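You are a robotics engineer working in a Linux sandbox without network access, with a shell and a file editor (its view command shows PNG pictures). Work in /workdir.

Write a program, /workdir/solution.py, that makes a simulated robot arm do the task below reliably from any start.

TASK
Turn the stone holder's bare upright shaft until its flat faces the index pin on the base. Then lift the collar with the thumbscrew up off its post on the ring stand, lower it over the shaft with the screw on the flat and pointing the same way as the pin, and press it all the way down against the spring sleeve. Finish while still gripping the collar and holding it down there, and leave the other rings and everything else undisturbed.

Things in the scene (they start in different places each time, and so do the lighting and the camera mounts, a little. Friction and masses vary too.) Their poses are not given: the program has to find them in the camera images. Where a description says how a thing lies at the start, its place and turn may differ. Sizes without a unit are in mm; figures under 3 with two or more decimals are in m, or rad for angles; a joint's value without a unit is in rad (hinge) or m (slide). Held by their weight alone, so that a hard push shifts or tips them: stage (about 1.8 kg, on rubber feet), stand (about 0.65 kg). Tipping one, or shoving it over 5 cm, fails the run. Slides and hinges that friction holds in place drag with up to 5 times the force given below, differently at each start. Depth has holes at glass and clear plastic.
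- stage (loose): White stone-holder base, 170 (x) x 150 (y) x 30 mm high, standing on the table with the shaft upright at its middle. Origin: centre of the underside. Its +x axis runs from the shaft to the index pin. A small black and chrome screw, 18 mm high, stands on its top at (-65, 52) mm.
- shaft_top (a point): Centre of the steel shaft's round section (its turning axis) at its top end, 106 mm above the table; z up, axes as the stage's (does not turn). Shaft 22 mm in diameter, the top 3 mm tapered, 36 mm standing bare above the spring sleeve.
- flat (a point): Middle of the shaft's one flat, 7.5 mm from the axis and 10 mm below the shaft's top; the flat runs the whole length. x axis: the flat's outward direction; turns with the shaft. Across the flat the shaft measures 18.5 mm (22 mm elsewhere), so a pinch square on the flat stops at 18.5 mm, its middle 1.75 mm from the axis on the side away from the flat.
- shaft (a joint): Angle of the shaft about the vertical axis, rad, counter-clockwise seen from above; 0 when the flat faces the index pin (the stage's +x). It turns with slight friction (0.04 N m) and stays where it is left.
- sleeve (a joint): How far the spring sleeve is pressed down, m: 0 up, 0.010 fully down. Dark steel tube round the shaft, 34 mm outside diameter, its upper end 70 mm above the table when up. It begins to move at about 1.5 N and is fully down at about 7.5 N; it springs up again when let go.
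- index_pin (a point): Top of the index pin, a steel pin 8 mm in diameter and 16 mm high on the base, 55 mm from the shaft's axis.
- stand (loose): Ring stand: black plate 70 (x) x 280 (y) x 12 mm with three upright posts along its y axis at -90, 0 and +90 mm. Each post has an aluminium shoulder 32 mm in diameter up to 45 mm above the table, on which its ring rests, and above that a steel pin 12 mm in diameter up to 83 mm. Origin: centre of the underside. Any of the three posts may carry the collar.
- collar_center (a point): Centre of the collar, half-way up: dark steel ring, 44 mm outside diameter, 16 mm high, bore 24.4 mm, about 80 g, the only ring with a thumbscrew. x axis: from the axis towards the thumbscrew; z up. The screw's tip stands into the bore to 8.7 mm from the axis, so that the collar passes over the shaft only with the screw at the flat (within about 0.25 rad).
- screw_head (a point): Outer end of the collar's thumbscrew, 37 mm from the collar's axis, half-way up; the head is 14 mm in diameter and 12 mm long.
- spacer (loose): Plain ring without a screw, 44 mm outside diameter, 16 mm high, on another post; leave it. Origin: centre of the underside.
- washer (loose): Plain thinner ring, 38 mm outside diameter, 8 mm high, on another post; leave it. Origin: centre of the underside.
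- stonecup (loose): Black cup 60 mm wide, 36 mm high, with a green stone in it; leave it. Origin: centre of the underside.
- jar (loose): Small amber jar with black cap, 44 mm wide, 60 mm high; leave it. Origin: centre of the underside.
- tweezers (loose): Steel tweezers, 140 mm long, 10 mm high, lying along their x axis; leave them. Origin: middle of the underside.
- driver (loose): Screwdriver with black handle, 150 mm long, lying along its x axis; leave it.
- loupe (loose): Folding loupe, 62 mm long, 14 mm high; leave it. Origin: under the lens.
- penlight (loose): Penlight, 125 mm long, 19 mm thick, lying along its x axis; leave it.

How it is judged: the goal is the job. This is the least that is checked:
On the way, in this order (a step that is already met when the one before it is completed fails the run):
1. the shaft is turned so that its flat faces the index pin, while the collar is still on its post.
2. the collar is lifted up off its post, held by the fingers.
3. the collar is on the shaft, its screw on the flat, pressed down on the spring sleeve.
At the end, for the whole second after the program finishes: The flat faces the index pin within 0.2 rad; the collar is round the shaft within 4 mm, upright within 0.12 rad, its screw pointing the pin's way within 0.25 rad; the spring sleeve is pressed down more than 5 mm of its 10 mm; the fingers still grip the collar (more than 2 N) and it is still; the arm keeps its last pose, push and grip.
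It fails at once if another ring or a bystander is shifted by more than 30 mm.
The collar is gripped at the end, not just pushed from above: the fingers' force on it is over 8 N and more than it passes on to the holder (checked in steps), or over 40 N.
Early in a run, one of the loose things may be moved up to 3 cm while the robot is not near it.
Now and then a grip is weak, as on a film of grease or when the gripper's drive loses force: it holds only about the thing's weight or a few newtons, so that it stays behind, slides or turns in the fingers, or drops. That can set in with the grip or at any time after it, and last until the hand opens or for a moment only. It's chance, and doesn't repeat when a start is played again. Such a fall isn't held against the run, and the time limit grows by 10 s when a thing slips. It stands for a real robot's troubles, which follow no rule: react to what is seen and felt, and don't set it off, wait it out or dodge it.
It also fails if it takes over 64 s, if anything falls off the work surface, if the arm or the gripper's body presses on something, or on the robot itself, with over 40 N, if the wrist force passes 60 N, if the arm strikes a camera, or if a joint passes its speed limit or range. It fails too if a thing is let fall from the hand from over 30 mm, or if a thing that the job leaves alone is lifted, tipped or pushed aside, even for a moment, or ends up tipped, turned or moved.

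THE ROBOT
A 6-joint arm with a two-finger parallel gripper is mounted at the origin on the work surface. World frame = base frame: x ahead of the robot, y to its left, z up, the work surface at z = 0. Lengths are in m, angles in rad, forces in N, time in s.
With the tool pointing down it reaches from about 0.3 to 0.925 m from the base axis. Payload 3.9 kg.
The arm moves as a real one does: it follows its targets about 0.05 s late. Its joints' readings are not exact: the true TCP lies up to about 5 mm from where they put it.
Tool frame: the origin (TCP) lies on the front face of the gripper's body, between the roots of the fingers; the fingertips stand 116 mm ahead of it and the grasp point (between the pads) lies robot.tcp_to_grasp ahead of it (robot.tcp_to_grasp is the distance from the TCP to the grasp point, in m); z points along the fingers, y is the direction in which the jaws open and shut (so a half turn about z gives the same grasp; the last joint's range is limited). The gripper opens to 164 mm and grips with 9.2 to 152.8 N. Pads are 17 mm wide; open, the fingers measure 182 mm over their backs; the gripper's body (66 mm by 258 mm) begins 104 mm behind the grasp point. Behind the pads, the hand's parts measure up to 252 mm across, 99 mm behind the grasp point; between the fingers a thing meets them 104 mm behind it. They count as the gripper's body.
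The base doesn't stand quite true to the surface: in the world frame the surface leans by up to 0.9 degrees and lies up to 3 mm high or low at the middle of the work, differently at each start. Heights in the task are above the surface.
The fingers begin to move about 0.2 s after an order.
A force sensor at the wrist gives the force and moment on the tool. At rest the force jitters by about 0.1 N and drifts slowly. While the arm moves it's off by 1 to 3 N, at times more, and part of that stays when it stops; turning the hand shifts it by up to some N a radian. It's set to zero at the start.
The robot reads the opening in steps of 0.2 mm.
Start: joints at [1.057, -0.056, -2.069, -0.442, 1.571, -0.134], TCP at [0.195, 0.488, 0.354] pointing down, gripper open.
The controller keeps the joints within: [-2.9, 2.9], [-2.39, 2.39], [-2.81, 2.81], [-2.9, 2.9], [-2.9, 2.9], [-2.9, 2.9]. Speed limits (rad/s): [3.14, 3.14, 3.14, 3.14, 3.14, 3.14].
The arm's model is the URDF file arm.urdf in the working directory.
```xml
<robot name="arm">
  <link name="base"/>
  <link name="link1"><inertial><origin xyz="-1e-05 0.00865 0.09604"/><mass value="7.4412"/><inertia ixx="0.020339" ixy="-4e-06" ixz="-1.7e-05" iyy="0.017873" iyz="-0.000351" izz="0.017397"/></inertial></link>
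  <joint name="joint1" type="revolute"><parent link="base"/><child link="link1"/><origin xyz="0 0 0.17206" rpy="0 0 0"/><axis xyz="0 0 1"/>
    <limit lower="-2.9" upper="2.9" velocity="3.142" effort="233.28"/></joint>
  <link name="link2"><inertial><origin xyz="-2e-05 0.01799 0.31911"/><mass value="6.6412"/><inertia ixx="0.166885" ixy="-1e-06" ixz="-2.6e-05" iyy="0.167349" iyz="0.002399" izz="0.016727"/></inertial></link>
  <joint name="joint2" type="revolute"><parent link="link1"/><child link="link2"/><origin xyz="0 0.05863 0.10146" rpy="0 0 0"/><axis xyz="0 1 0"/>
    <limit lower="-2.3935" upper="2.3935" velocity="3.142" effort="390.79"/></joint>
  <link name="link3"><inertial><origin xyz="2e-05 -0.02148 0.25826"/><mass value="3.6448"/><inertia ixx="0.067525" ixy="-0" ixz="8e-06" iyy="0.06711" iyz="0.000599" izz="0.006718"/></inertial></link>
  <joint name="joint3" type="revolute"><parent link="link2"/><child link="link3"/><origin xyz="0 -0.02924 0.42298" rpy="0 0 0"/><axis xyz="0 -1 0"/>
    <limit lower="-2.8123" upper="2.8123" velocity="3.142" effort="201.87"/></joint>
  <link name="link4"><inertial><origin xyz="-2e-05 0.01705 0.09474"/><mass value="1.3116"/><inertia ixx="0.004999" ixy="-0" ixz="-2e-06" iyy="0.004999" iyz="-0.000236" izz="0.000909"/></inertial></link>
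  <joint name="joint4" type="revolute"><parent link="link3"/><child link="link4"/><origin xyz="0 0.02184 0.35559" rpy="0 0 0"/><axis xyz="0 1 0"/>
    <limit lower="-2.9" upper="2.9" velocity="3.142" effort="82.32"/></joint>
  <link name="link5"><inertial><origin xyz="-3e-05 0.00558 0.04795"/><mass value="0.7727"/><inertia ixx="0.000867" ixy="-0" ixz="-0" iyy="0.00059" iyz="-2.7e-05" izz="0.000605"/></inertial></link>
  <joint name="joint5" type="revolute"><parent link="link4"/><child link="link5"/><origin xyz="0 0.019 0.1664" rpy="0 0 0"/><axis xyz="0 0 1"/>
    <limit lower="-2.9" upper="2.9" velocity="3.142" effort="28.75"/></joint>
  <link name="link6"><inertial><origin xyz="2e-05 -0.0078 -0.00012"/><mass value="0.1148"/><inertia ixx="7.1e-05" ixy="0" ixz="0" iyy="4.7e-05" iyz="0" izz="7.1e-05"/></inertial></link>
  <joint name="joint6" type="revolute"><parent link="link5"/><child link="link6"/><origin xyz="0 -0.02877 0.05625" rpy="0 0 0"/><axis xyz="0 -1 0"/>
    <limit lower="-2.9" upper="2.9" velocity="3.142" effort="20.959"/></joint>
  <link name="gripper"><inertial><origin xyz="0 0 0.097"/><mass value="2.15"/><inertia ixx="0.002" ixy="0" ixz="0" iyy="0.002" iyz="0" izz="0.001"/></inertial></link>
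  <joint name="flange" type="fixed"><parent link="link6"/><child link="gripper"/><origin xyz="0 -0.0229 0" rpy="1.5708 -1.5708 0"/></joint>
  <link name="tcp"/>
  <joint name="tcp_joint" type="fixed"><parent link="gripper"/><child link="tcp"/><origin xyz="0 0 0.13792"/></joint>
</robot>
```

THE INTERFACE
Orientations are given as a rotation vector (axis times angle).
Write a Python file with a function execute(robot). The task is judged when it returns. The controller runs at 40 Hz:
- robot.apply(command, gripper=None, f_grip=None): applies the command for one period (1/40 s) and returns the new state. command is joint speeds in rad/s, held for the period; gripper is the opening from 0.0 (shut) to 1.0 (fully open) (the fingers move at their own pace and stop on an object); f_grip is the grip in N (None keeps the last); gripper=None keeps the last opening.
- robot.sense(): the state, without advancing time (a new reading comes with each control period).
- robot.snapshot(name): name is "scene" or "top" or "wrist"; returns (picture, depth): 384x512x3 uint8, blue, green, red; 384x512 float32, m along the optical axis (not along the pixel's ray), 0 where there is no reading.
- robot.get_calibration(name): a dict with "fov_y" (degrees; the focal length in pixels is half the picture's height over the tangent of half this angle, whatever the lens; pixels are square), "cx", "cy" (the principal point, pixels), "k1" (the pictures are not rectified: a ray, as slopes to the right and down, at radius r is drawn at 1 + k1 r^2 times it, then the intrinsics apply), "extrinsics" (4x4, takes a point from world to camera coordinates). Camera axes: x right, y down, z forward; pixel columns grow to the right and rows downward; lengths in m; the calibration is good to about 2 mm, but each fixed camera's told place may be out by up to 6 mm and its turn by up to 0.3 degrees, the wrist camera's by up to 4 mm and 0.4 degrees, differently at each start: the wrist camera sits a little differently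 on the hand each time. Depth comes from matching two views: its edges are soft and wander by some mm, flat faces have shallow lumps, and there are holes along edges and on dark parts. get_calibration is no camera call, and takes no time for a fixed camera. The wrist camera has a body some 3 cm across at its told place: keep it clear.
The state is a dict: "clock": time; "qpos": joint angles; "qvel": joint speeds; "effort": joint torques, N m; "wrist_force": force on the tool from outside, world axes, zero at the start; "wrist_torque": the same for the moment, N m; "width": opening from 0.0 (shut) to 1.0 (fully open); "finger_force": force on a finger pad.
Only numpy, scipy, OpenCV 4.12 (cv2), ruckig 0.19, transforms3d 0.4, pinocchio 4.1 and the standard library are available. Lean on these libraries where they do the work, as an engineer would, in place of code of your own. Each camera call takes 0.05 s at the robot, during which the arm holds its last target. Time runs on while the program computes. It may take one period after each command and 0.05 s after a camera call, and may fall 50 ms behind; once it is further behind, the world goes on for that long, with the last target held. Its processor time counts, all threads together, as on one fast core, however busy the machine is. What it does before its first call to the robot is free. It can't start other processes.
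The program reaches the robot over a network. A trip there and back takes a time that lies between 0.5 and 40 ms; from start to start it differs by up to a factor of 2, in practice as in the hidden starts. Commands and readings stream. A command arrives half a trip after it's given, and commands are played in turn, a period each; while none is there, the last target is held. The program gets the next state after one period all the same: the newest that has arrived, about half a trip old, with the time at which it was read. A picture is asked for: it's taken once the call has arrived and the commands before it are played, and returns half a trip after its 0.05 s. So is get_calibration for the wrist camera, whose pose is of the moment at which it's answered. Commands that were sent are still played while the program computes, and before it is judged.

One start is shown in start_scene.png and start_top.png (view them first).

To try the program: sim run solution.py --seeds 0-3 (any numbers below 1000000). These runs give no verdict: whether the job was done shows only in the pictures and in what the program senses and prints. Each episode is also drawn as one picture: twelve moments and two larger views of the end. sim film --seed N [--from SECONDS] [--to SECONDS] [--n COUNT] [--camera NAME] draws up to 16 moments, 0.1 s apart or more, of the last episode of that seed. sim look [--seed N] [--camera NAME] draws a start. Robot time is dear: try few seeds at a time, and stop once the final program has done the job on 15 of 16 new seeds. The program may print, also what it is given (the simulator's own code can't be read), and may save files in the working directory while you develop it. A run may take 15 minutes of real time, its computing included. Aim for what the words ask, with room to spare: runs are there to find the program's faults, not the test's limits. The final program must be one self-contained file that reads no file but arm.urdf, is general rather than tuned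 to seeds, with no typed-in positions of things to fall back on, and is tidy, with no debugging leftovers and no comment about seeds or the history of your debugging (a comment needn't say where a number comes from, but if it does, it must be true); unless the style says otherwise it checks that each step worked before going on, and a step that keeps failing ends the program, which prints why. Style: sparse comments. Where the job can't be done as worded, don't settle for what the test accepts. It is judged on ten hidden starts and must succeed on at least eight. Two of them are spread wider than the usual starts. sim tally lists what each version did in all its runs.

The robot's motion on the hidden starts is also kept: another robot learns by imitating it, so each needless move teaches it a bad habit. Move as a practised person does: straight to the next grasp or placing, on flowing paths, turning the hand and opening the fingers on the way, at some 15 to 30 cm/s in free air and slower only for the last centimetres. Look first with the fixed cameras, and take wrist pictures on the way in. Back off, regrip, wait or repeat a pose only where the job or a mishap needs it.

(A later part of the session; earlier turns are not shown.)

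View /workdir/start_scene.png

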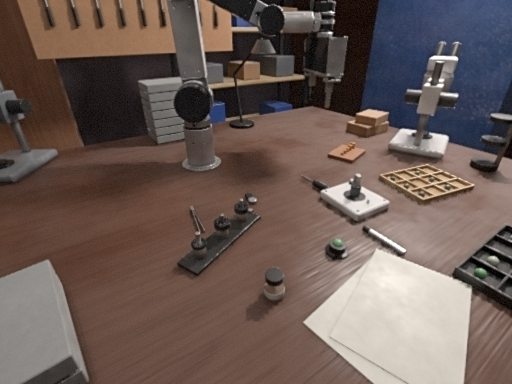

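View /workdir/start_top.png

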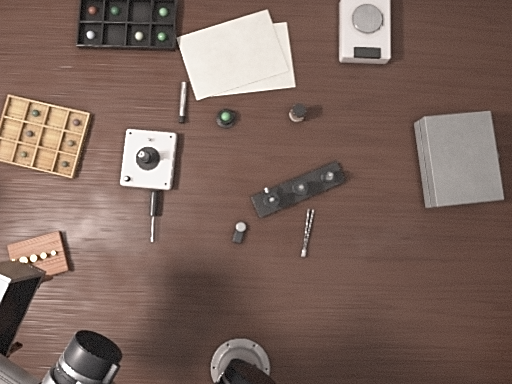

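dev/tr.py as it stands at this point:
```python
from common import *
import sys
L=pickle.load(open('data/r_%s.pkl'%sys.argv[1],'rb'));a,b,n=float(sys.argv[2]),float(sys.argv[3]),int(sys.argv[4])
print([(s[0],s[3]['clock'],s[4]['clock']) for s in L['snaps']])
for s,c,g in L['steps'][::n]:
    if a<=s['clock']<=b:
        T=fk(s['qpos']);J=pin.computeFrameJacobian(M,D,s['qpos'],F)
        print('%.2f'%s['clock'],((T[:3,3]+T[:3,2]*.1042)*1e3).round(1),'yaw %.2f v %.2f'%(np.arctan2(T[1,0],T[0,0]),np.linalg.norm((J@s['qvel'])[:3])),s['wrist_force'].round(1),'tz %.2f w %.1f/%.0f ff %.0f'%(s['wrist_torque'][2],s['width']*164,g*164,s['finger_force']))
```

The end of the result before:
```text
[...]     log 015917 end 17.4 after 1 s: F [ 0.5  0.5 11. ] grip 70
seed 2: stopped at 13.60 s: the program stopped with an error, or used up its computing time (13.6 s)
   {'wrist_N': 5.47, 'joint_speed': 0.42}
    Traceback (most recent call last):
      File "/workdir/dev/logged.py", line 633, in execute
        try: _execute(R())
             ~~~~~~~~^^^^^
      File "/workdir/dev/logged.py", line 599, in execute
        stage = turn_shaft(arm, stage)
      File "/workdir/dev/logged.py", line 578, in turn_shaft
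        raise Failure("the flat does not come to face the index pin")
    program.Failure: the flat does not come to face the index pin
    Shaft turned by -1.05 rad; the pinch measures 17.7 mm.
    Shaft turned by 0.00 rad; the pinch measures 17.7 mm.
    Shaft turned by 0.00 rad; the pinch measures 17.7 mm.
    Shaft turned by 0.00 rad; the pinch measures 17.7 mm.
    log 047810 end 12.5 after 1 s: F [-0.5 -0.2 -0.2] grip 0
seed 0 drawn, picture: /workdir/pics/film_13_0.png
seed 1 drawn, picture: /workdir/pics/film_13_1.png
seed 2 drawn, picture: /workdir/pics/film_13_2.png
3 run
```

```bash
cd /workdir; python dev/tr.py 036007 0 16 3; python dev/tr.py 015917 3.3 5.2 1;  python dev/tr.py 015917 14 19 3
```

View /workdir/pics/film_13_1.png

```text
[('wrist', 0.0083, 0.075), ('top', 0.075, 0.1417), ('wrist', 1.8417, 1.9083), ('wrist', 2.5083, 2.5667), ('wrist', 5.3167, 5.3833), ('wrist', 7.7083, 7.775), ('wrist', 10.95, 11.0167), ('wrist', 13.5917, 13.6583), ('wrist', 15.6583, 15.725), ('scene', 15.725, 15.7917)]
0.17 [194.5 487.2 249.4] yaw 1.19 v 0.00 [ 0.1 -0.   0. ] tz 0.00 w 164.0/44 ff 0
0.24 [194.5 487.3 249.3] yaw 1.19 v 0.01 [-0.9  0.5  0.2] tz 0.01 w 164.0/44 ff 0
0.32 [196.3 485.9 248.1] yaw 1.18 v 0.07 [-2.2  2.1  1.7] tz 0.03 w 164.0/44 ff 0
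0.39 [202.1 480.  244.9] yaw 1.15 v 0.17 [-3.7  2.1  1.1] tz 0.02 w 162.3/44 ff 0
0.47 [212.4 468.9 241.4] yaw 1.09 v 0.24 [-0.8  1.9 -0.5] tz 0.01 w 153.6/44 ff 0
0.54 [224.8 454.1 238.2] yaw 1.01 v 0.28 [-0.9  0.6 -2.2] tz 0.00 w 143.1/44 ff 0
0.62 [237.5 437.9 234.9] yaw 0.93 v 0.28 [-1.2  0.8 -1. ] tz -0.02 w 131.9/44 ff 0
0.69 [250.1 421.7 231.7] yaw 0.84 v 0.28 [-1.2  0.7 -0.2] tz -0.01 w 120.7/44 ff 0
0.77 [262.7 405.5 228.5] yaw 0.75 v 0.28 [-2.2 -0.4  2.1] tz -0.01 w 109.8/44 ff 0
0.84 [275.3 389.4 225.2] yaw 0.66 v 0.28 [-0.  -1.  -0.1] tz -0.00 w 98.6/44 ff 0
0.92 [287.8 373.2 222. ] yaw 0.57 v 0.28 [-0.1 -0.9 -1.9] tz -0.01 w 87.4/44 ff 0
0.99 [300.4 357.1 218.7] yaw 0.48 v 0.28 [ 0.2  0.5 -0.9] tz 0.00 w 76.2/44 ff 0
1.07 [313.  341.  215.4] yaw 0.40 v 0.28 [ 0.   1.6 -0.1] tz -0.01 w 65.0/44 ff 0
1.14 [325.5 324.8 212.2] yaw 0.31 v 0.28 [0.7 0.6 0.1] tz -0.01 w 53.8/44 ff 0
1.22 [338.1 308.7 209. ] yaw 0.22 v 0.28 [ 1.9  0.2 -1.8] tz -0.01 w 46.0/44 ff 0
1.29 [350.7 292.6 206.2] yaw 0.13 v 0.28 [-1.1 -1.1 -0. ] tz 0.01 w 44.6/44 ff 0
1.37 [363.3 276.5 203. ] yaw 0.04 v 0.28 [ 0.2  2.  -1.2] tz -0.01 w 44.1/44 ff 0
1.44 [375.8 260.3 199.8] yaw -0.05 v 0.28 [ 0.8 -2.  -0.3] tz -0.01 w 44.1/44 ff 0
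1.52 [388.4 244.2 196.6] yaw -0.14 v 0.28 [ 1.2  0.9 -0.3] tz -0.01 w 44.1/44 ff 0
1.59 [401.  228.1 193.3] yaw -0.22 v 0.28 [-0.2  0.5  0.6] tz -0.01 w 44.1/44 ff 0
1.67 [412.8 212.6 189.4] yaw -0.29 v 0.25 [ 1.6 -2.7 -0.1] tz -0.02 w 44.1/44 ff 0
1.74 [422.9 200.3 185.6] yaw -0.33 v 0.18 [ 2.7 -2.2 -0.3] tz -0.03 w 44.1/44 ff 0
1.82 [429.5 192.9 182.6] yaw -0.35 v 0.10 [ 1.6 -1.7 -1.6] tz -0.03 w 44.1/44 ff 0
1.96 [434.2 187.9 181.3] yaw -0.35 v 0.02 [-1.1  1.6  0.2] tz -0.00 w 44.1/44 ff 0
2.03 [437.4 184.7 180.7] yaw -0.35 v 0.09 [0.3 1.1 0.9] tz 0.01 w 44.1/44 ff 0
2.11 [443.  178.3 177.9] yaw -0.36 v 0.14 [0.8 0.8 2.1] tz 0.02 w 44.1/44 ff 0
2.18 [448.3 169.6 171.2] yaw -0.40 v 0.18 [-0.4 -0.3  0.2] tz 0.00 w 44.1/44 ff 0
2.26 [452.7 160.4 162.6] yaw -0.46 v 0.18 [ 0.9 -0.1  0.7] tz 0.00 w 44.1/44 ff 0
2.33 [457.4 151.4 154.1] yaw -0.51 v 0.17 [ 0.8  0.3 -0.2] tz -0.02 w 44.1/44 ff 0
2.41 [461.9 143.7 146. ] yaw -0.56 v 0.14 [ 1.5 -2.4 -1.3] tz -0.02 w 44.1/44 ff 0
2.48 [464.9 139.7 139.9] yaw -0.57 v 0.07 [ 1.4 -2.6 -2. ] tz -0.01 w 44.1/44 ff 0
2.62 [465.3 139.  136.4] yaw -0.58 v 0.00 [ 0.3 -0.8  0.6] tz -0.01 w 44.1/44 ff 0
2.69 [465.6 139.  134.7] yaw -0.58 v 0.04 [ 0.2 -0.8  1.1] tz -0.01 w 44.1/44 ff 0
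2.77 [465.3 139.  129.9] yaw -0.58 v 0.08 [1.2 0.3 0. ] tz -0.01 w 44.1/44 ff 0
2.84 [464.8 138.9 123. ] yaw -0.58 v 0.09 [ 0.3 -1.1 -0.1] tz -0.01 w 44.1/44 ff 0
2.92 [464.4 138.7 116.1] yaw -0.58 v 0.09 [ 1.3 -0.6 -0.4] tz -0.00 w 44.1/44 ff 0
2.99 [464.2 138.5 109.4] yaw -0.58 v 0.08 [ 0.3 -1.6 -0.7] tz -0.01 w 44.1/44 ff 0
3.07 [463.7 138.2 104.4] yaw -0.58 v 0.05 [ 0.9 -0.5 -1.7] tz -0.02 w 44.1/44 ff 0
3.14 [463.5 138.  102.9] yaw -0.58 v 0.00 [ 0.3 -1.3 -1. ] tz -0.02 w 44.1/8 ff 0
3.22 [463.6 137.9 102.9] yaw -0.58 v 0.00 [ 0.7 -1.1 -0. ] tz -0.01 w 44.1/8 ff 0
3.29 [463.6 137.9 102.9] yaw -0.58 v 0.00 [ 0.4 -1.  -0.2] tz -0.01 w 44.1/8 ff 0
3.37 [463.6 137.8 103. ] yaw -0.58 v 0.00 [ 0.5 -1.3 -0. ] tz -0.02 w 42.3/8 ff 0
3.44 [463.6 137.8 103. ] yaw -0.58 v 0.00 [ 0.5 -1.1 -0.2] tz -0.01 w 33.6/8 ff 0
3.52 [463.6 137.8 103. ] yaw -0.58 v 0.00 [ 0.3 -1.  -0.1] tz -0.00 w 23.1/8 ff 0
3.59 [463.6 137.7 102.9] yaw -0.58 v 0.00 [-2.7 -1.8  1.8] tz -0.18 w 17.9/8 ff 45
3.67 [463.6 137.7 102.9] yaw -0.58 v 0.00 [-2.3 -1.8  0.5] tz -0.16 w 17.9/8 ff 45
3.74 [463.6 137.7 103. ] yaw -0.58 v 0.00 [-0.9 -2.  -1.1] tz 0.07 w 17.9/8 ff 45
3.82 [463.5 137.7 103. ] yaw -0.61 v 0.00 [ 0.3 -1.9 -1. ] tz 0.19 w 17.9/8 ff 45
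3.89 [463.4 137.7 103. ] yaw -0.67 v 0.00 [-0.7 -0.7 -1.2] tz 0.19 w 17.9/8 ff 45
3.97 [463.3 137.7 102.9] yaw -0.76 v 0.00 [-2.1 -0.1 -0.5] tz 0.19 w 17.9/8 ff 45
4.04 [463.2 137.7 102.9] yaw -0.85 v 0.00 [-2.2  0.2  1. ] tz 0.19 w 17.9/8 ff 45
4.12 [463.1 137.8 102.9] yaw -0.95 v 0.00 [-1.3 -0.5  0.4] tz 0.19 w 17.9/8 ff 45
4.19 [462.9 137.9 102.9] yaw -1.05 v 0.00 [-1.5 -0.6  0.7] tz 0.18 w 17.9/8 ff 45
4.27 [462.8 138.  102.9] yaw -1.15 v 0.00 [-2.1 -0.9  1. ] tz 0.19 w 17.9/8 ff 45
4.34 [462.7 138.2 102.9] yaw -1.24 v 0.00 [-3.1 -1.   0.2] tz 0.18 w 17.9/8 ff 45
4.42 [462.7 138.3 103. ] yaw -1.34 v 0.00 [-2.9 -0.3  0.8] tz 0.17 w 17.9/8 ff 45
4.49 [462.6 138.5 102.9] yaw -1.44 v 0.00 [-1.2 -0.4 -0.1] tz 0.18 w 17.9/8 ff 45
4.57 [462.5 138.6 102.9] yaw -1.54 v 0.00 [-1.3 -1.  -0.2] tz 0.19 w 17.9/8 ff 45
4.64 [462.5 138.8 102.9] yaw -1.63 v 0.00 [-1.1 -1.5 -0.1] tz 0.17 w 17.9/8 ff 45
4.72 [462.4 138.9 102.9] yaw -1.73 v 0.00 [-1.6 -1.9  0.1] tz 0.17 w 17.9/8 ff 45
4.79 [462.4 139.  102.9] yaw -1.81 v 0.00 [-1.  -1.3 -1.1] tz 0.16 w 17.9/8 ff 45
4.87 [462.4 139.1 102.9] yaw -1.87 v 0.00 [ 0.3 -1.5 -1.1] tz 0.15 w 17.9/8 ff 45
4.94 [462.4 139.1 103. ] yaw -1.89 v 0.00 [ 0.9 -0.6 -1.4] tz 0.14 w 17.9/8 ff 45
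5.02 [462.4 139.2 102.9] yaw -1.90 v 0.00 [ 1.1 -1.9 -2.1] tz 0.16 w 17.9/66 ff 45
5.09 [462.4 139.2 103. ] yaw -1.90 v 0.00 [ 1.8 -2.1 -2.4] tz 0.16 w 17.9/66 ff 45
5.17 [462.3 139.2 102.9] yaw -1.90 v 0.00 [ 2.3 -3.  -2.6] tz 0.14 w 17.9/66 ff 45
5.24 [462.3 139.3 103. ] yaw -1.90 v 0.00 [-0.6 -1.7 -0. ] tz -0.02 w 19.7/66 ff 0
5.32 [462.3 139.5 103. ] yaw -1.90 v 0.00 [-0.5 -1.4 -0.5] tz -0.02 w 28.1/66 ff 0
5.46 [462.2 139.7 103. ] yaw -1.90 v 0.00 [-0.6 -1.6 -0.2] tz -0.02 w 48.8/66 ff 0
5.53 [462.3 139.7 103.7] yaw -1.90 v 0.03 [-0.1 -1.7 -1.4] tz -0.02 w 59.7/66 ff 0
5.61 [462.  139.7 107.7] yaw -1.90 v 0.08 [-0.6 -0.9 -1.9] tz -0.01 w 64.7/66 ff 0
5.68 [462.1 139.7 115.8] yaw -1.90 v 0.13 [-0.1 -0.9 -0.2] tz -0.01 w 65.7/66 ff 0
5.76 [462.4 139.8 125.5] yaw -1.90 v 0.13 [-0.4 -1.8  0.1] tz -0.01 w 66.0/66 ff 0
5.83 [462.6 139.8 134.6] yaw -1.90 v 0.11 [-0.3 -1.8  0. ] tz -0.01 w 66.0/66 ff 0
5.91 [464.3 138.7 142.1] yaw -1.89 v 0.10 [-1.5 -0.1  1.9] tz -0.02 w 66.0/66 ff 0
5.98 [469.2 133.7 145.9] yaw -1.86 v 0.12 [-0.3  0.5  2.3] tz -0.02 w 66.0/66 ff 0
6.06 [475.1 126.2 146.3] yaw -1.80 v 0.13 [ 0.6 -0.9  0.5] tz -0.03 w 66.0/66 ff 0
6.13 [480.5 118.3 145.1] yaw -1.72 v 0.13 [-1.5 -1.7 -0.4] tz -0.03 w 66.0/66 ff 0
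6.21 [486.3 110.4 144.3] yaw -1.61 v 0.13 [-1.3 -2.1  0.4] tz -0.03 w 66.0/66 ff 0
6.28 [492.3 102.6 143.7] yaw -1.49 v 0.13 [-1.8 -1.6  0.3] tz -0.02 w 66.0/66 ff 0
6.36 [498.2  94.9 143. ] yaw -1.37 v 0.13 [-0.3 -1.7 -0. ] tz -0.01 w 66.0/66 ff 0
6.43 [504.2  87.1 142.4] yaw -1.25 v 0.13 [-0.8 -1.3 -1. ] tz -0.02 w 66.0/66 ff 0
6.51 [510.1  79.3 141.7] yaw -1.13 v 0.13 [-2.2 -1.7 -0.8] tz -0.02 w 66.0/66 ff 0
6.58 [516.   71.5 141.1] yaw -1.01 v 0.13 [-1.1 -2.  -0.5] tz -0.01 w 66.0/66 ff 0
6.66 [522.   63.7 140.5] yaw -0.89 v 0.13 [ 2.2 -0.8 -0.2] tz -0.02 w 66.0/66 ff 0
6.73 [528.   56.  139.9] yaw -0.77 v 0.13 [-0.3 -1.7  0.2] tz -0.02 w 66.0/66 ff 0
6.81 [534.   48.2 139.3] yaw -0.65 v 0.13 [ 0.8 -2.  -0.4] tz -0.02 w 66.0/66 ff 0
6.88 [540.2  40.4 138.9] yaw -0.53 v 0.13 [ 1.6 -0.9  2. ] tz -0.03 w 66.0/66 ff 0
6.96 [546.2  32.6 138.3] yaw -0.41 v 0.13 [-0.3 -1.1  0.5] tz -0.01 w 66.0/66 ff 0
7.03 [552.1  24.9 137.7] yaw -0.29 v 0.13 [ 1.3 -1.7  0.4] tz -0.01 w 66.0/66 ff 0
7.11 [558.   17.1 137. ] yaw -0.17 v 0.13 [0.  0.3 0.7] tz -0.01 w 66.0/66 ff 0
7.18 [563.9   9.3 136.4] yaw -0.05 v 0.13 [-0.1  0.4  0.8] tz -0.01 w 66.0/66 ff 0
7.26 [569.9   1.5 135.7] yaw 0.07 v 0.13 [ 0.1  0.9 -0.5] tz -0.01 w 66.0/66 ff 0
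7.33 [575.8  -6.2 135.1] yaw 0.19 v 0.13 [ 0.9 -0.8 -0.2] tz -0.00 w 66.0/66 ff 0
7.41 [581.7 -14.  134.5] yaw 0.30 v 0.13 [-0.3  1.   0.3] tz 0.01 w 66.0/66 ff 0
7.48 [587.7 -21.8 133.8] yaw 0.39 v 0.13 [ 0.1  0.6 -0.2] tz 0.00 w 66.0/66 ff 0
7.56 [593.5 -29.3 133.2] yaw 0.45 v 0.12 [ 1.  -0.2 -0.4] tz 0.01 w 66.0/66 ff 0
7.63 [598.5 -35.1 132.6] yaw 0.48 v 0.07 [ 1.2 -1.6 -0.3] tz 0.01 w 66.0/66 ff 0
7.71 [600.2 -37.1 130.9] yaw 0.49 v 0.04 [ 0.1 -0.2 -0.1] tz -0.00 w 66.0/66 ff 0
7.85 [600.9 -37.4 128.1] yaw 0.49 v 0.02 [ 1.  -0.   1.7] tz 0.00 w 66.0/66 ff 0
7.92 [600.3 -37.5 124.6] yaw 0.49 v 0.07 [0.9 0.7 1.7] tz 0.02 w 66.0/66 ff 0
8.00 [597.8 -37.4 118.3] yaw 0.46 v 0.10 [-0.5 -0.4  0.1] tz 0.02 w 66.0/66 ff 0
8.07 [595.3 -37.3 111.7] yaw 0.42 v 0.09 [ 0.3  1.  -0.5] tz 0.00 w 66.0/66 ff 0
8.15 [593.1 -37.3 105.4] yaw 0.36 v 0.09 [-0.7 -1.1 -0.2] tz -0.01 w 66.0/66 ff 0
8.22 [590.9 -37.2  99.2] yaw 0.30 v 0.09 [-0.2  0.3  0.9] tz -0.01 w 66.0/66 ff 0
8.30 [588.7 -37.1  93. ] yaw 0.26 v 0.09 [ 0.9 -0.6  0.1] tz -0.01 w 66.0/66 ff 0
8.38 [586.9 -37.1  86.8] yaw 0.25 v 0.08 [-0.8 -1.1 -0.1] tz -0.00 w 66.0/66 ff 0
8.45 [586.4 -37.   80.6] yaw 0.25 v 0.08 [-0.4 -0.3  0.3] tz -0.01 w 66.0/66 ff 0
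8.53 [586.4 -37.1  74.5] yaw 0.25 v 0.08 [ 0.2  0.4 -0.5] tz -0.01 w 66.0/66 ff 0
8.60 [586.4 -37.2  68.5] yaw 0.25 v 0.08 [ 0.8 -1.1 -0.6] tz 0.00 w 66.0/66 ff 0
8.68 [586.4 -37.3  62.4] yaw 0.25 v 0.08 [ 0.8 -0.8 -0.6] tz -0.01 w 66.0/66 ff 0
8.75 [586.2 -37.3  56.9] yaw 0.25 v 0.06 [ 1.2  0.1 -1.1] tz -0.00 w 66.0/66 ff 0
8.82 [585.9 -37.3  53.9] yaw 0.25 v 0.01 [ 0.1  0.  -1.9] tz -0.01 w 66.0/66 ff 0
8.90 [586.1 -37.3  53.7] yaw 0.25 v 0.00 [ 0.6 -0.2  0.2] tz 0.01 w 66.0/34 ff 0
8.97 [586.1 -37.3  53.7] yaw 0.25 v 0.00 [ 0.3 -0.4 -0.1] tz -0.00 w 66.0/34 ff 0
9.05 [586.1 -37.3  53.7] yaw 0.25 v 0.00 [ 0.2 -0.3 -0. ] tz -0.01 w 66.0/34 ff 0
9.12 [586.1 -37.3  53.7] yaw 0.25 v 0.00 [ 0.2 -0.2  0.1] tz 0.00 w 62.0/34 ff 0
9.20 [586.1 -37.3  53.7] yaw 0.25 v 0.00 [ 0.2 -0.3 -0. ] tz -0.00 w 52.3/34 ff 0
9.28 [586.1 -37.4  53.8] yaw 0.25 v 0.00 [ 0.1 -0.  -0.3] tz 0.00 w 43.3/34 ff 70
9.35 [586.1 -37.4  53.8] yaw 0.25 v 0.00 [ 0.4 -0.2 -1. ] tz -0.01 w 43.3/34 ff 70
9.43 [585.9 -37.3  54.6] yaw 0.25 v 0.02 [ 0.6 -0.3 -1.2] tz -0.00 w 43.3/34 ff 70
9.50 [585.1 -37.2  58.3] yaw 0.25 v 0.08 [-0.3 -0.  -3.4] tz -0.01 w 43.8/34 ff 19
9.57 [585.2 -37.2  67.1] yaw 0.25 v 0.14 [ 0.7 -0.2 -2.2] tz 0.01 w 43.8/34 ff 13
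9.65 [585.6 -37.3  78.6] yaw 0.25 v 0.16 [ 1.2 -1.4 -0.5] tz -0.00 w 43.8/34 ff 12
9.72 [585.9 -37.3  90.2] yaw 0.25 v 0.15 [ 0.2 -0.4 -1.2] tz 0.00 w 43.8/34 ff 12
9.80 [586.  -37.3 100.7] yaw 0.25 v 0.13 [ 0.5 -0.1  0.3] tz -0.00 w 43.8/34 ff 12
9.88 [585.9 -37.3 109.7] yaw 0.24 v 0.11 [ 0.4 -0.3 -0.2] tz 0.00 w 43.8/34 ff 12
9.95 [584.5 -36.3 117.2] yaw 0.23 v 0.10 [ 0.5 -1.7 -1.3] tz 0.01 w 43.8/34 ff 12
10.03 [579.9 -30.9 121.9] yaw 0.20 v 0.15 [ 2.6 -0.9 -0.4] tz 0.01 w 43.8/34 ff 12
10.10 [569.9 -20.  122.9] yaw 0.16 v 0.23 [ 1.8 -2.4 -0.9] tz -0.01 w 43.8/34 ff 12
10.18 [559.1  -4.7 123.9] yaw 0.11 v 0.26 [-0.3 -0.  -0.8] tz -0.00 w 43.8/34 ff 12
10.25 [548.5  12.5 125.2] yaw 0.06 v 0.27 [-1.7  0.1 -0.8] tz 0.00 w 43.8/34 ff 12
10.32 [538.1  29.8 126.5] yaw 0.01 v 0.27 [ 1.4 -0.7 -1. ] tz 0.00 w 43.8/34 ff 12
10.40 [527.6  47.  127.9] yaw -0.04 v 0.27 [-0.2  0.2 -0. ] tz 0.00 w 43.8/34 ff 12
10.47 [517.2  64.2 129.2] yaw -0.09 v 0.27 [ 1.2 -0.3 -0.3] tz -0.00 w 43.8/34 ff 12
10.55 [506.9  81.3 130.7] yaw -0.14 v 0.27 [ 1.1 -1.   0.1] tz -0.00 w 43.8/34 ff 12
10.62 [496.7  98.5 132.3] yaw -0.19 v 0.27 [ 1.9 -1.5 -0.5] tz 0.01 w 43.8/34 ff 12
10.70 [486.2 114.6 133.6] yaw -0.24 v 0.24 [ 1.9 -0.3  1.2] tz -0.01 w 43.8/34 ff 12
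10.78 [476.1 127.3 134.9] yaw -0.28 v 0.18 [-1.9  0.2  0.1] tz 0.00 w 43.8/34 ff 12
10.85 [468.7 135.  136.1] yaw -0.32 v 0.10 [-2.2  0.6 -1.4] tz -0.03 w 43.8/34 ff 12
10.93 [465.8 138.  136.9] yaw -0.33 v 0.02 [-0.1  0.   0.3] tz -0.01 w 43.8/34 ff 12
11.07 [465.  138.3 135.3] yaw -0.34 v 0.01 [ 0.5 -0.7 -0.5] tz -0.01 w 43.8/34 ff 12
11.14 [465.2 138.3 133.8] yaw -0.34 v 0.03 [-0.2 -0.8  0.1] tz -0.01 w 43.8/34 ff 12
11.22 [465.  138.3 130.9] yaw -0.34 v 0.04 [-0.3 -0.3 -1.7] tz -0.00 w 43.8/34 ff 12
11.29 [464.8 138.3 127.9] yaw -0.34 v 0.04 [-0.2 -1.1 -0.9] tz -0.00 w 43.8/34 ff 12
11.37 [464.7 138.4 125.1] yaw -0.34 v 0.04 [ 0.  -1.  -0.7] tz -0.01 w 43.8/34 ff 12
11.44 [464.7 138.5 122.4] yaw -0.34 v 0.04 [ 0.4 -1.2 -1.5] tz -0.01 w 43.8/34 ff 12
11.52 [464.7 138.6 119.8] yaw -0.33 v 0.04 [ 0.4 -0.8 -1.1] tz -0.00 w 43.8/34 ff 12
11.59 [465.7 138.  118. ] yaw -0.34 v 0.02 [-3.7 -6.6 18.8] tz -0.09 w 44.1/34 ff 16
11.67 [466.5 137.1 117.6] yaw -0.34 v 0.00 [-3.3 -9.7 15.7] tz -0.09 w 44.1/34 ff 12
11.74 [466.4 137.1 117.7] yaw -0.34 v 0.00 [-1.3 -8.  12.2] tz -0.07 w 44.1/34 ff 12
11.82 [466.2 137.  117.7] yaw -0.34 v 0.00 [-0.9 -6.8 10.8] tz -0.06 w 44.1/34 ff 12
11.89 [466.2 137.  117.7] yaw -0.34 v 0.00 [-0.8 -6.4 11.8] tz -0.05 w 44.1/34 ff 12
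11.97 [466.2 137.  117.6] yaw -0.34 v 0.00 [-1.1 -5.8 11.5] tz -0.05 w 44.1/34 ff 12
12.04 [466.1 136.9 117.6] yaw -0.34 v 0.00 [-0.9 -5.7 10.9] tz -0.06 w 44.1/34 ff 12
12.12 [466.1 136.9 117.6] yaw -0.34 v 0.00 [-0.7 -5.3 11.2] tz -0.05 w 44.1/34 ff 12
12.19 [466.  136.8 117.6] yaw -0.34 v 0.00 [-0.8 -5.1 10.9] tz -0.05 w 44.1/34 ff 12
12.27 [466.  136.8 117.5] yaw -0.34 v 0.00 [-0.9 -4.9 10.8] tz -0.04 w 44.1/34 ff 12
12.34 [465.8 136.7 117.4] yaw -0.34 v 0.01 [-1.2 -7.6  5.9] tz -0.06 w 44.1/34 ff 10
12.42 [465.2 136.4 116.8] yaw -0.34 v 0.01 [-1.7 -6.1  5.1] tz -0.05 w 43.8/34 ff 12
12.49 [464.9 136.2 116.3] yaw -0.34 v 0.01 [-1.4 -6.   5.4] tz -0.06 w 43.8/34 ff 12
12.57 [464.9 136.  115.9] yaw -0.34 v 0.01 [-1.8 -6.7  6. ] tz -0.07 w 43.8/34 ff 12
12.64 [464.8 135.7 115.4] yaw -0.34 v 0.01 [-2.1 -7.5  5.5] tz -0.07 w 43.8/34 ff 12
12.72 [464.5 135.5 114.8] yaw -0.34 v 0.01 [-1.5 -7.2  1.2] tz -0.06 w 43.8/34 ff 12
12.79 [464.2 135.3 113.9] yaw -0.34 v 0.01 [-1.2 -5.3  1. ] tz -0.05 w 43.8/34 ff 12
12.87 [464.2 135.2 113.2] yaw -0.34 v 0.01 [-1.3 -5.9  1.3] tz -0.04 w 43.8/34 ff 12
12.94 [464.2 135.1 112.4] yaw -0.34 v 0.01 [-1.2 -5.9  1.2] tz -0.05 w 43.8/34 ff 12
13.02 [464.2 135.  111.6] yaw -0.34 v 0.01 [-0.7 -5.9  1.1] tz -0.06 w 43.8/34 ff 12
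13.09 [464.2 135.  110.9] yaw -0.34 v 0.01 [-0.8 -5.2  1.3] tz -0.05 w 43.8/34 ff 12
13.17 [464.2 134.9 110.1] yaw -0.33 v 0.01 [-1.4 -5.3  1.5] tz -0.04 w 43.8/34 ff 12
13.24 [464.2 134.9 109.4] yaw -0.33 v 0.01 [-1.3 -5.5  1. ] tz -0.04 w 43.8/34 ff 12
13.32 [464.2 134.8 108.7] yaw -0.33 v 0.01 [-1.3 -5.8  1.1] tz -0.05 w 43.8/34 ff 12
13.39 [464.3 134.8 107.9] yaw -0.33 v 0.01 [-1.2 -5.4  1.2] tz -0.05 w 43.8/34 ff 12
13.47 [464.3 134.8 107.2] yaw -0.33 v 0.01 [-1.9 -4.9  1.2] tz -0.04 w 43.8/34 ff 12
13.54 [464.4 134.6 106.5] yaw -0.33 v 0.01 [-6.8 -7.4 10.7] tz -0.15 w 43.1/34 ff 70
13.68 [464.6 134.5 106.4] yaw -0.34 v 0.00 [-12.3  -6.3  19.9] tz -0.26 w 43.1/34 ff 70
13.76 [464.6 134.5 106.4] yaw -0.34 v 0.00 [-12.3  -6.4  19.8] tz -0.26 w 43.1/34 ff 70
13.83 [464.6 134.5 106.4] yaw -0.34 v 0.00 [-12.4  -6.4  19.8] tz -0.27 w 43.1/34 ff 70
13.91 [464.6 134.5 106.4] yaw -0.34 v 0.00 [-12.3  -6.4  20. ] tz -0.27 w 43.1/34 ff 70
13.98 [464.6 134.5 106.4] yaw -0.34 v 0.00 [-12.3  -6.4  19.9] tz -0.26 w 43.1/34 ff 70
14.06 [464.6 134.5 106.4] yaw -0.34 v 0.00 [-12.4  -6.3  19.9] tz -0.27 w 43.1/34 ff 70
14.13 [464.6 134.5 106.4] yaw -0.34 v 0.00 [-12.3  -6.4  19.8] tz -0.26 w 43.1/34 ff 70
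14.21 [464.6 134.5 106.4] yaw -0.34 v 0.00 [-12.3  -6.4  20. ] tz -0.26 w 43.1/34 ff 70
14.28 [464.6 134.5 106.4] yaw -0.34 v 0.00 [-12.4  -6.3  19.8] tz -0.26 w 43.1/34 ff 70
14.36 [464.6 134.5 106.4] yaw -0.34 v 0.00 [-12.4  -6.4  19.8] tz -0.27 w 43.1/34 ff 70
14.43 [464.6 134.5 106.4] yaw -0.34 v 0.00 [-12.3  -6.6  19.7] tz -0.28 w 43.1/34 ff 70
14.51 [464.6 134.5 106.4] yaw -0.34 v 0.00 [-12.3  -6.3  20. ] tz -0.27 w 43.1/34 ff 70
14.58 [464.6 134.5 106.4] yaw -0.34 v 0.00 [-12.3  -6.3  19.8] tz -0.26 w 43.1/34 ff 70
14.66 [464.6 134.5 106.4] yaw -0.34 v 0.00 [-12.5  -6.4  19.8] tz -0.27 w 43.1/34 ff 70
14.73 [464.6 134.5 106.4] yaw -0.34 v 0.00 [-12.3  -6.4  19.9] tz -0.27 w 43.1/0 ff 70
14.81 [464.6 134.5 106.4] yaw -0.34 v 0.00 [-12.2  -6.3  19.9] tz -0.26 w 43.1/0 ff 70
14.88 [464.6 134.5 106.4] yaw -0.34 v 0.00 [-12.4  -6.4  19.8] tz -0.26 w 43.1/0 ff 70
14.96 [464.6 134.5 106.4] yaw -0.34 v 0.00 [-12.4  -6.3  19.9] tz -0.27 w 43.1/0 ff 70
15.03 [464.6 134.5 106.4] yaw -0.34 v 0.00 [-12.3  -6.5  19.9] tz -0.27 w 43.1/0 ff 70
15.11 [464.6 134.5 106.4] yaw -0.34 v 0.00 [-12.3  -6.3  19.7] tz -0.26 w 43.1/0 ff 70
15.18 [464.6 134.5 106.4] yaw -0.34 v 0.00 [-12.4  -6.3  19.9] tz -0.27 w 43.1/0 ff 70
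15.26 [464.6 134.5 106.4] yaw -0.34 v 0.00 [-12.4  -6.4  19.9] tz -0.26 w 43.1/0 ff 70
15.33 [464.6 134.5 106.4] yaw -0.34 v 0.00 [-12.3  -6.4  19.9] tz -0.27 w 43.1/0 ff 70
15.41 [464.6 134.5 106.4] yaw -0.34 v 0.00 [-12.3  -6.5  20. ] tz -0.26 w 43.1/0 ff 70
15.48 [464.6 134.5 106.4] yaw -0.34 v 0.00 [-12.5  -6.3  19.9] tz -0.26 w 43.1/0 ff 70
15.56 [464.6 134.5 106.4] yaw -0.34 v 0.00 [-12.4  -6.6  19.9] tz -0.26 w 43.1/0 ff 70
15.63 [464.6 134.5 106.4] yaw -0.34 v 0.00 [-12.3  -6.4  19.8] tz -0.27 w 43.1/0 ff 70
[('wrist', 0.0083, 0.075), ('top', 0.075, 0.1333), ('wrist', 1.4333, 1.5), ('wrist', 2.45, 2.5167), ('wrist', 4.8667, 4.9333), ('wrist', 5.4833, 5.55), ('wrist', 7.425, 7.4917), ('wrist', 9.7667, 9.825), ('wrist', 13.65, 13.7167), ('wrist', 16.3417, 16.4083), ('wrist', 18.4083, 18.475), ('scene', 18.475, 18.5417)]
3.32 [487.9 331.5  98.8] yaw -0.45 v 0.00 [-0.5  0.7  0.1] tz 0.01 w 42.3/8 ff 0
3.34 [487.9 331.5  98.8] yaw -0.45 v 0.00 [-0.5  0.7  0.1] tz 0.01 w 39.8/8 ff 0
3.37 [487.9 331.5  98.8] yaw -0.45 v 0.00 [-0.6  0.6  0.2] tz 0.01 w 36.8/8 ff 0
3.39 [487.9 331.5  98.8] yaw -0.45 v 0.00 [-0.5  0.6  0.2] tz 0.01 w 33.6/8 ff 0
3.42 [487.9 331.5  98.8] yaw -0.45 v 0.00 [-0.4  0.7  0. ] tz 0.00 w 30.1/8 ff 0
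3.44 [487.9 331.5  98.8] yaw -0.45 v 0.00 [-0.5  0.6  0.3] tz 0.00 w 26.6/8 ff 0
3.47 [487.9 331.5  98.9] yaw -0.45 v 0.00 [-0.5  0.5  0.2] tz -0.01 w 23.1/8 ff 0
3.49 [487.9 331.5  98.9] yaw -0.45 v 0.00 [-0.4  0.5  0. ] tz 0.00 w 19.4/8 ff 0
3.52 [487.9 331.4  98.9] yaw -0.45 v 0.00 [-2.1 -0.2 -0.6] tz -0.03 w 17.7/8 ff 45
3.54 [487.9 331.5  98.9] yaw -0.45 v 0.00 [-1.8  0.  -1.4] tz -0.02 w 17.7/8 ff 45
3.57 [487.9 331.4  98.9] yaw -0.45 v 0.00 [-1.7  0.1 -1.7] tz -0.02 w 17.7/8 ff 45
3.59 [487.9 331.4  99. ] yaw -0.45 v 0.00 [-1.5  0.2 -2.1] tz -0.02 w 17.7/8 ff 45
3.62 [487.9 331.4  99. ] yaw -0.45 v 0.00 [-1.4  0.2 -2.6] tz -0.01 w 17.7/8 ff 45
3.64 [487.9 331.4  98.9] yaw -0.46 v 0.00 [-1.3  0.1 -3.2] tz 0.04 w 17.7/8 ff 45
3.67 [487.9 331.5  99. ] yaw -0.46 v 0.00 [-1.6  0.4 -3.2] tz 0.08 w 17.7/8 ff 45
3.69 [487.9 331.4  99. ] yaw -0.46 v 0.00 [-1.7  0.2 -3.9] tz 0.08 w 17.7/8 ff 45
3.72 [487.9 331.4  99. ] yaw -0.47 v 0.00 [-1.4  0.6 -3.9] tz 0.09 w 17.7/8 ff 45
3.74 [487.9 331.4  99. ] yaw -0.48 v 0.00 [-1.1  0.9 -3.9] tz 0.09 w 17.7/8 ff 45
3.77 [487.9 331.4  99. ] yaw -0.49 v 0.00 [-1.9  1.6 -4.4] tz 0.11 w 17.7/8 ff 45
3.79 [487.8 331.4  98.9] yaw -0.51 v 0.00 [-1.8  1.  -3.7] tz 0.11 w 17.7/8 ff 45
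3.82 [487.8 331.5  99. ] yaw -0.53 v 0.00 [-2.1  0.9 -4.1] tz 0.10 w 17.7/8 ff 45
3.84 [487.8 331.5  99. ] yaw -0.55 v 0.00 [-3.3  1.  -3.7] tz 0.10 w 17.7/8 ff 45
3.87 [487.8 331.5  99. ] yaw -0.58 v 0.00 [-4.   0.6 -4. ] tz 0.10 w 17.7/8 ff 45
3.89 [487.7 331.5  99. ] yaw -0.61 v 0.00 [-4.2  0.4 -2.8] tz 0.10 w 17.7/8 ff 45
3.92 [487.7 331.5  99. ] yaw -0.64 v 0.00 [-4.8  1.2 -3.9] tz 0.09 w 17.7/8 ff 45
3.94 [487.6 331.5  98.9] yaw -0.67 v 0.00 [-4.8  0.5 -4.6] tz 0.11 w 17.7/8 ff 45
3.97 [487.6 331.6  99. ] yaw -0.70 v 0.00 [-4.5  1.5 -4.7] tz 0.10 w 17.7/8 ff 45
3.99 [487.5 331.6  98.9] yaw -0.73 v 0.00 [-5.   1.6 -3.2] tz 0.08 w 17.7/8 ff 45
4.02 [487.5 331.6  98.9] yaw -0.76 v 0.00 [-4.1  2.1 -3.6] tz 0.09 w 17.7/8 ff 45
4.04 [487.5 331.6  99. ] yaw -0.80 v 0.00 [-3.5  2.7 -3.3] tz 0.09 w 17.7/8 ff 45
4.07 [487.4 331.6  99. ] yaw -0.83 v 0.00 [-3.1  3.1 -3.2] tz 0.10 w 17.7/8 ff 45
4.09 [487.4 331.7  99. ] yaw -0.86 v 0.00 [-3.   2.  -3.9] tz 0.10 w 17.7/8 ff 45
4.12 [487.3 331.7  98.9] yaw -0.89 v 0.00 [-2.7  1.6 -2.6] tz 0.09 w 17.7/8 ff 45
4.14 [487.3 331.7  98.9] yaw -0.93 v 0.00 [-3.2  2.7 -2.5] tz 0.09 w 17.7/8 ff 45
4.17 [487.3 331.8  98.9] yaw -0.96 v 0.00 [-4.   2.  -2.7] tz 0.10 w 17.7/8 ff 45
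4.19 [487.2 331.8  99. ] yaw -0.99 v 0.00 [-4.4  1.1 -2.9] tz 0.09 w 17.7/8 ff 45
4.22 [487.2 331.8  98.9] yaw -1.02 v 0.00 [-4.   1.1 -2.6] tz 0.09 w 17.7/8 ff 45
4.24 [487.1 331.9  98.9] yaw -1.06 v 0.00 [-3.9  1.4 -2.8] tz 0.08 w 17.7/8 ff 45
4.27 [487.1 331.9  98.9] yaw -1.09 v 0.00 [-3.1  1.3 -2.4] tz 0.09 w 17.7/8 ff 45
4.29 [487.1 332.   98.9] yaw -1.12 v 0.00 [-3.4  1.8 -2.3] tz 0.08 w 17.7/8 ff 45
4.32 [487.  332.   98.9] yaw -1.14 v 0.00 [-3.   1.2 -2.9] tz 0.07 w 17.7/8 ff 45
4.34 [487. 332.  99.] yaw -1.17 v 0.00 [-3.8  1.4 -2.4] tz 0.06 w 17.7/8 ff 45
4.37 [487.  332.1  98.9] yaw -1.19 v 0.00 [-3.2  1.2 -1.5] tz 0.07 w 17.7/8 ff 45
4.39 [487.  332.1  98.9] yaw -1.21 v 0.00 [-3.8  1.4 -1.8] tz 0.06 w 17.7/8 ff 45
4.42 [487.  332.1  99. ] yaw -1.22 v 0.00 [-3.4  1.1 -2.5] tz 0.06 w 17.7/8 ff 45
4.44 [487.  332.1  99. ] yaw -1.23 v 0.00 [-3.6  1.1 -2.4] tz 0.07 w 17.7/8 ff 45
4.47 [487.  332.2  99. ] yaw -1.24 v 0.00 [-3.5  1.5 -2.8] tz 0.06 w 17.7/8 ff 45
4.49 [487.  332.2  98.9] yaw -1.25 v 0.00 [-3.3  1.6 -2.6] tz 0.05 w 17.7/8 ff 45
4.52 [486.9 332.2  98.9] yaw -1.25 v 0.00 [-2.8  1.1 -2.8] tz 0.06 w 17.7/8 ff 45
4.54 [487.  332.2  99. ] yaw -1.26 v 0.00 [-2.8  0.7 -2.9] tz 0.06 w 17.7/8 ff 45
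4.57 [486.9 332.2  99. ] yaw -1.26 v 0.00 [-2.4  0.5 -3.6] tz 0.06 w 17.7/66 ff 45
4.59 [486.9 332.2  99. ] yaw -1.26 v 0.00 [-2.4  0.6 -4.2] tz 0.07 w 17.7/66 ff 45
4.62 [486.9 332.2  99. ] yaw -1.26 v 0.00 [-2.1  0.6 -4.5] tz 0.06 w 17.7/66 ff 45
4.64 [486.9 332.2  99. ] yaw -1.26 v 0.00 [-1.9  0.6 -4.7] tz 0.06 w 17.7/66 ff 45
4.67 [486.9 332.2  99. ] yaw -1.26 v 0.00 [-1.8  0.6 -5.1] tz 0.06 w 17.7/66 ff 45
4.69 [486.9 332.2  99. ] yaw -1.26 v 0.00 [-1.6  0.6 -5.5] tz 0.06 w 17.7/66 ff 45
4.72 [486.9 332.2  99. ] yaw -1.26 v 0.00 [-1.3  0.8 -5.8] tz 0.06 w 17.7/66 ff 45
4.74 [486.9 332.2  99. ] yaw -1.26 v 0.00 [-1.   0.7 -6.1] tz 0.06 w 17.7/66 ff 45
4.77 [486.9 332.2  99. ] yaw -1.26 v 0.00 [-0.5  1.2 -6.9] tz 0.05 w 17.9/66 ff 19
4.79 [487.  332.3  99.1] yaw -1.26 v 0.01 [-0.7  0.6 -0.3] tz -0.00 w 19.4/66 ff 0
4.82 [487.1 332.4  99.4] yaw -1.26 v 0.01 [-0.7  0.6 -0.1] tz -0.01 w 21.9/66 ff 0
4.84 [487.2 332.4  99.5] yaw -1.26 v 0.01 [-0.2  0.8  0.7] tz -0.00 w 24.9/66 ff 0
4.87 [487.2 332.5  99.6] yaw -1.26 v 0.00 [-0.2  0.6  0.5] tz 0.00 w 28.1/66 ff 0
4.96 [487.2 332.6  99.7] yaw -1.26 v 0.00 [-0.7  0.3  0.2] tz -0.01 w 41.1/44 ff 0
4.98 [487.2 332.6  99.7] yaw -1.26 v 0.00 [-0.7  0.1  0.3] tz 0.00 w 44.8/44 ff 0
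5.01 [487.2 332.6  99.7] yaw -1.26 v 0.00 [-0.7  0.5 -0. ] tz -0.01 w 48.5/44 ff 0
5.03 [487.2 332.6  99.9] yaw -1.26 v 0.01 [-0.6  0.4 -0.3] tz 0.00 w 52.3/44 ff 0
5.06 [487.2 332.7 100.1] yaw -1.26 v 0.01 [-0.4  0.9  0.1] tz -0.01 w 56.0/44 ff 0
5.08 [487.1 332.6 100.5] yaw -1.26 v 0.02 [-0.9  1.  -0.9] tz -0.01 w 59.7/44 ff 0
5.11 [486.8 332.5 101.2] yaw -1.26 v 0.04 [-0.6  0.8 -1.5] tz -0.01 w 62.2/44 ff 0
5.13 [486.6 332.3 102.3] yaw -1.26 v 0.06 [-0.2  0.7 -1.9] tz -0.00 w 63.7/44 ff 0
5.16 [486.4 332.3 104. ] yaw -1.26 v 0.08 [-1.1 -0.1 -1.9] tz -0.01 w 64.5/44 ff 0
5.18 [486.4 332.2 106.4] yaw -1.26 v 0.10 [-0.8  0.6 -1.3] tz -0.01 w 63.5/44 ff 0
[('wrist', 0.0083, 0.075), ('top', 0.075, 0.1333), ('wrist', 1.4333, 1.5), ('wrist', 2.45, 2.5167), ('wrist', 4.8667, 4.9333), ('wrist', 5.4833, 5.55), ('wrist', 7.425, 7.4917), ('wrist', 9.7667, 9.825), ('wrist', 13.65, 13.7167), ('wrist', 16.3417, 16.4083), ('wrist', 18.4083, 18.475), ('scene', 18.475, 18.5417)]
14.04 [489.5 333.  123. ] yaw 0.31 v 0.04 [-0.1 -0.2 -0.2] tz -0.00 w 43.3/34 ff 70
14.12 [489.4 333.  120.2] yaw 0.31 v 0.04 [ 0.   0.  -0.8] tz 0.01 w 43.3/34 ff 70
14.19 [489.4 333.  117.6] yaw 0.31 v 0.04 [ 0.7 -0.2  0.3] tz -0.00 w 43.3/34 ff 70
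14.27 [489.3 333.  114.9] yaw 0.31 v 0.04 [-0.4 -0.1 -0.4] tz 0.00 w 43.3/34 ff 70
14.34 [490.  333.4 113.1] yaw 0.31 v 0.02 [-4.  -1.6 16.4] tz -0.04 w 43.3/34 ff 70
14.42 [491.  333.9 113.1] yaw 0.31 v 0.00 [-3.3 -1.3 13.8] tz -0.03 w 43.3/34 ff 70
14.49 [491.  333.9 113.1] yaw 0.31 v 0.00 [-3.  -1.2 14.1] tz -0.03 w 43.3/34 ff 70
14.57 [491.  333.9 113.2] yaw 0.31 v 0.00 [-1.8 -0.5 12.7] tz -0.01 w 43.3/34 ff 70
14.64 [490.9 333.8 113.2] yaw 0.31 v 0.00 [ 0.3  0.6 11.1] tz 0.01 w 43.3/34 ff 70
14.72 [490.9 333.8 113.2] yaw 0.31 v 0.00 [ 0.5  0.6 10.9] tz 0.02 w 43.3/34 ff 70
14.79 [490.9 333.8 113.2] yaw 0.31 v 0.00 [ 0.6  0.5 10.9] tz 0.02 w 43.3/34 ff 70
14.87 [490.9 333.8 113.2] yaw 0.31 v 0.00 [ 0.4  0.6 10.8] tz 0.03 w 43.3/34 ff 70
14.94 [490.9 333.8 113.2] yaw 0.31 v 0.00 [ 0.5  0.7 10.9] tz 0.02 w 43.3/34 ff 70
15.02 [490.9 333.8 113.2] yaw 0.31 v 0.00 [ 0.6  0.4 11. ] tz 0.01 w 43.3/34 ff 70
15.09 [490.9 333.8 113.2] yaw 0.31 v 0.00 [ 0.5  0.6 11. ] tz 0.02 w 43.3/34 ff 70
15.17 [490.9 333.8 113.2] yaw 0.31 v 0.00 [ 0.5  0.6 11. ] tz 0.02 w 43.3/34 ff 70
15.24 [490.9 333.8 113.2] yaw 0.31 v 0.00 [ 0.6  0.7 10.9] tz 0.01 w 43.3/34 ff 70
15.32 [490.9 333.8 113.2] yaw 0.31 v 0.00 [ 0.6  0.7 10.9] tz 0.02 w 43.3/34 ff 70
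15.39 [490.9 333.8 113.2] yaw 0.31 v 0.00 [ 0.5  0.6 10.9] tz 0.02 w 43.3/34 ff 70
15.47 [490.9 333.8 113.2] yaw 0.31 v 0.00 [ 0.6  0.6 11. ] tz 0.03 w 43.3/34 ff 70
15.54 [490.9 333.8 113.2] yaw 0.31 v 0.00 [ 0.6  0.6 10.9] tz 0.02 w 43.3/34 ff 70
15.62 [490.9 333.9 113.2] yaw 0.31 v 0.00 [ 0.6  0.6 10.9] tz 0.02 w 43.3/34 ff 70
15.69 [490.9 333.9 113.2] yaw 0.31 v 0.00 [ 0.7  0.6 10.9] tz 0.02 w 43.3/34 ff 70
15.77 [490.9 333.8 113.2] yaw 0.31 v 0.00 [ 0.6  0.6 11. ] tz 0.02 w 43.3/34 ff 70
15.84 [490.9 333.8 113.2] yaw 0.31 v 0.00 [ 0.5  0.5 10.9] tz 0.01 w 43.3/34 ff 70
15.92 [490.9 333.8 113.2] yaw 0.31 v 0.00 [ 0.6  0.7 11. ] tz 0.02 w 43.3/34 ff 70
15.99 [490.9 333.8 113.2] yaw 0.31 v 0.00 [ 0.6  0.5 10.9] tz 0.02 w 43.3/34 ff 70
16.07 [490.9 333.8 113.2] yaw 0.31 v 0.00 [ 0.5  0.6 10.9] tz 0.01 w 43.3/34 ff 70
16.14 [490.9 333.8 113.2] yaw 0.31 v 0.00 [ 0.5  0.6 10.8] tz 0.01 w 43.3/34 ff 70
16.22 [490.9 333.8 113.2] yaw 0.31 v 0.00 [ 0.5  0.4 11. ] tz 0.02 w 43.3/34 ff 70
16.29 [490.9 333.8 113.2] yaw 0.31 v 0.00 [ 0.5  0.6 11. ] tz 0.01 w 43.3/34 ff 70
16.43 [490.9 333.8 113.2] yaw 0.31 v 0.00 [ 0.5  0.6 11. ] tz 0.01 w 43.3/34 ff 70
16.51 [490.9 333.8 113.2] yaw 0.31 v 0.00 [ 0.5  0.5 10.9] tz 0.02 w 43.3/34 ff 70
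16.58 [490.9 333.9 113.2] yaw 0.31 v 0.00 [ 0.5  0.6 10.9] tz 0.02 w 43.3/34 ff 70
16.66 [490.9 333.8 113.2] yaw 0.31 v 0.00 [ 0.5  0.7 10.8] tz 0.02 w 43.3/34 ff 70
16.73 [490.9 333.8 113.2] yaw 0.31 v 0.00 [ 0.5  0.5 11. ] tz 0.02 w 43.3/34 ff 70
16.81 [490.9 333.8 113.2] yaw 0.31 v 0.00 [ 0.5  0.7 10.9] tz 0.01 w 43.3/34 ff 70
16.88 [490.9 333.8 113.2] yaw 0.31 v 0.00 [ 0.5  0.5 10.8] tz 0.02 w 43.3/34 ff 70
16.96 [490.9 333.8 113.2] yaw 0.31 v 0.00 [ 0.5  0.5 10.8] tz 0.01 w 43.3/34 ff 70
17.03 [490.9 333.8 113.2] yaw 0.31 v 0.00 [ 0.5  0.5 11. ] tz 0.03 w 43.3/34 ff 70
17.11 [490.9 333.8 113.2] yaw 0.31 v 0.00 [ 0.4  0.5 11. ] tz 0.02 w 43.3/34 ff 70
17.18 [490.9 333.8 113.2] yaw 0.31 v 0.00 [ 0.3  0.6 10.9] tz 0.02 w 43.3/34 ff 70
17.26 [490.9 333.8 113.2] yaw 0.31 v 0.00 [ 0.4  0.5 10.9] tz 0.02 w 43.3/34 ff 70
17.33 [490.9 333.8 113.2] yaw 0.31 v 0.00 [ 0.3  0.6 10.8] tz 0.03 w 43.3/34 ff 70
17.41 [490.9 333.8 113.2] yaw 0.31 v 0.00 [ 0.4  0.6 10.8] tz 0.01 w 43.3/34 ff 70
17.48 [490.9 333.9 113.2] yaw 0.31 v 0.00 [ 0.4  0.7 10.9] tz 0.02 w 43.3/0 ff 70
17.56 [490.9 333.8 113.2] yaw 0.31 v 0.00 [ 0.4  0.5 10.9] tz 0.01 w 43.3/0 ff 70
17.63 [490.9 333.8 113.2] yaw 0.31 v 0.00 [ 0.5  0.6 10.9] tz 0.02 w 43.3/0 ff 70
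17.71 [490.9 333.8 113.2] yaw 0.31 v 0.00 [ 0.4  0.6 10.8] tz 0.01 w 43.3/0 ff 70
17.78 [490.9 333.8 113.2] yaw 0.31 v 0.00 [ 0.6  0.7 10.9] tz 0.02 w 43.3/0 ff 70
17.86 [490.9 333.8 113.2] yaw 0.31 v 0.00 [ 0.5  0.7 10.9] tz 0.02 w 43.3/0 ff 70
17.93 [490.9 333.8 113.2] yaw 0.31 v 0.00 [ 0.4  0.8 10.9] tz 0.01 w 43.3/0 ff 70
18.01 [490.9 333.9 113.2] yaw 0.31 v 0.00 [ 0.5  0.7 10.9] tz 0.02 w 43.3/0 ff 70
18.08 [490.9 333.9 113.2] yaw 0.31 v 0.00 [ 0.6  0.5 10.9] tz 0.02 w 43.3/0 ff 70
18.16 [490.9 333.8 113.2] yaw 0.31 v 0.00 [ 0.5  0.5 10.9] tz 0.02 w 43.3/0 ff 70
18.23 [490.9 333.8 113.2] yaw 0.31 v 0.00 [ 0.5  0.6 10.9] tz 0.02 w 43.3/0 ff 70
18.31 [490.9 333.9 113.2] yaw 0.31 v 0.00 [ 0.5  0.5 10.9] tz 0.02 w 43.3/0 ff 70
18.38 [490.9 333.9 113.2] yaw 0.31 v 0.00 [ 0.4  0.8 11. ] tz 0.02 w 43.3/0 ff 70
```

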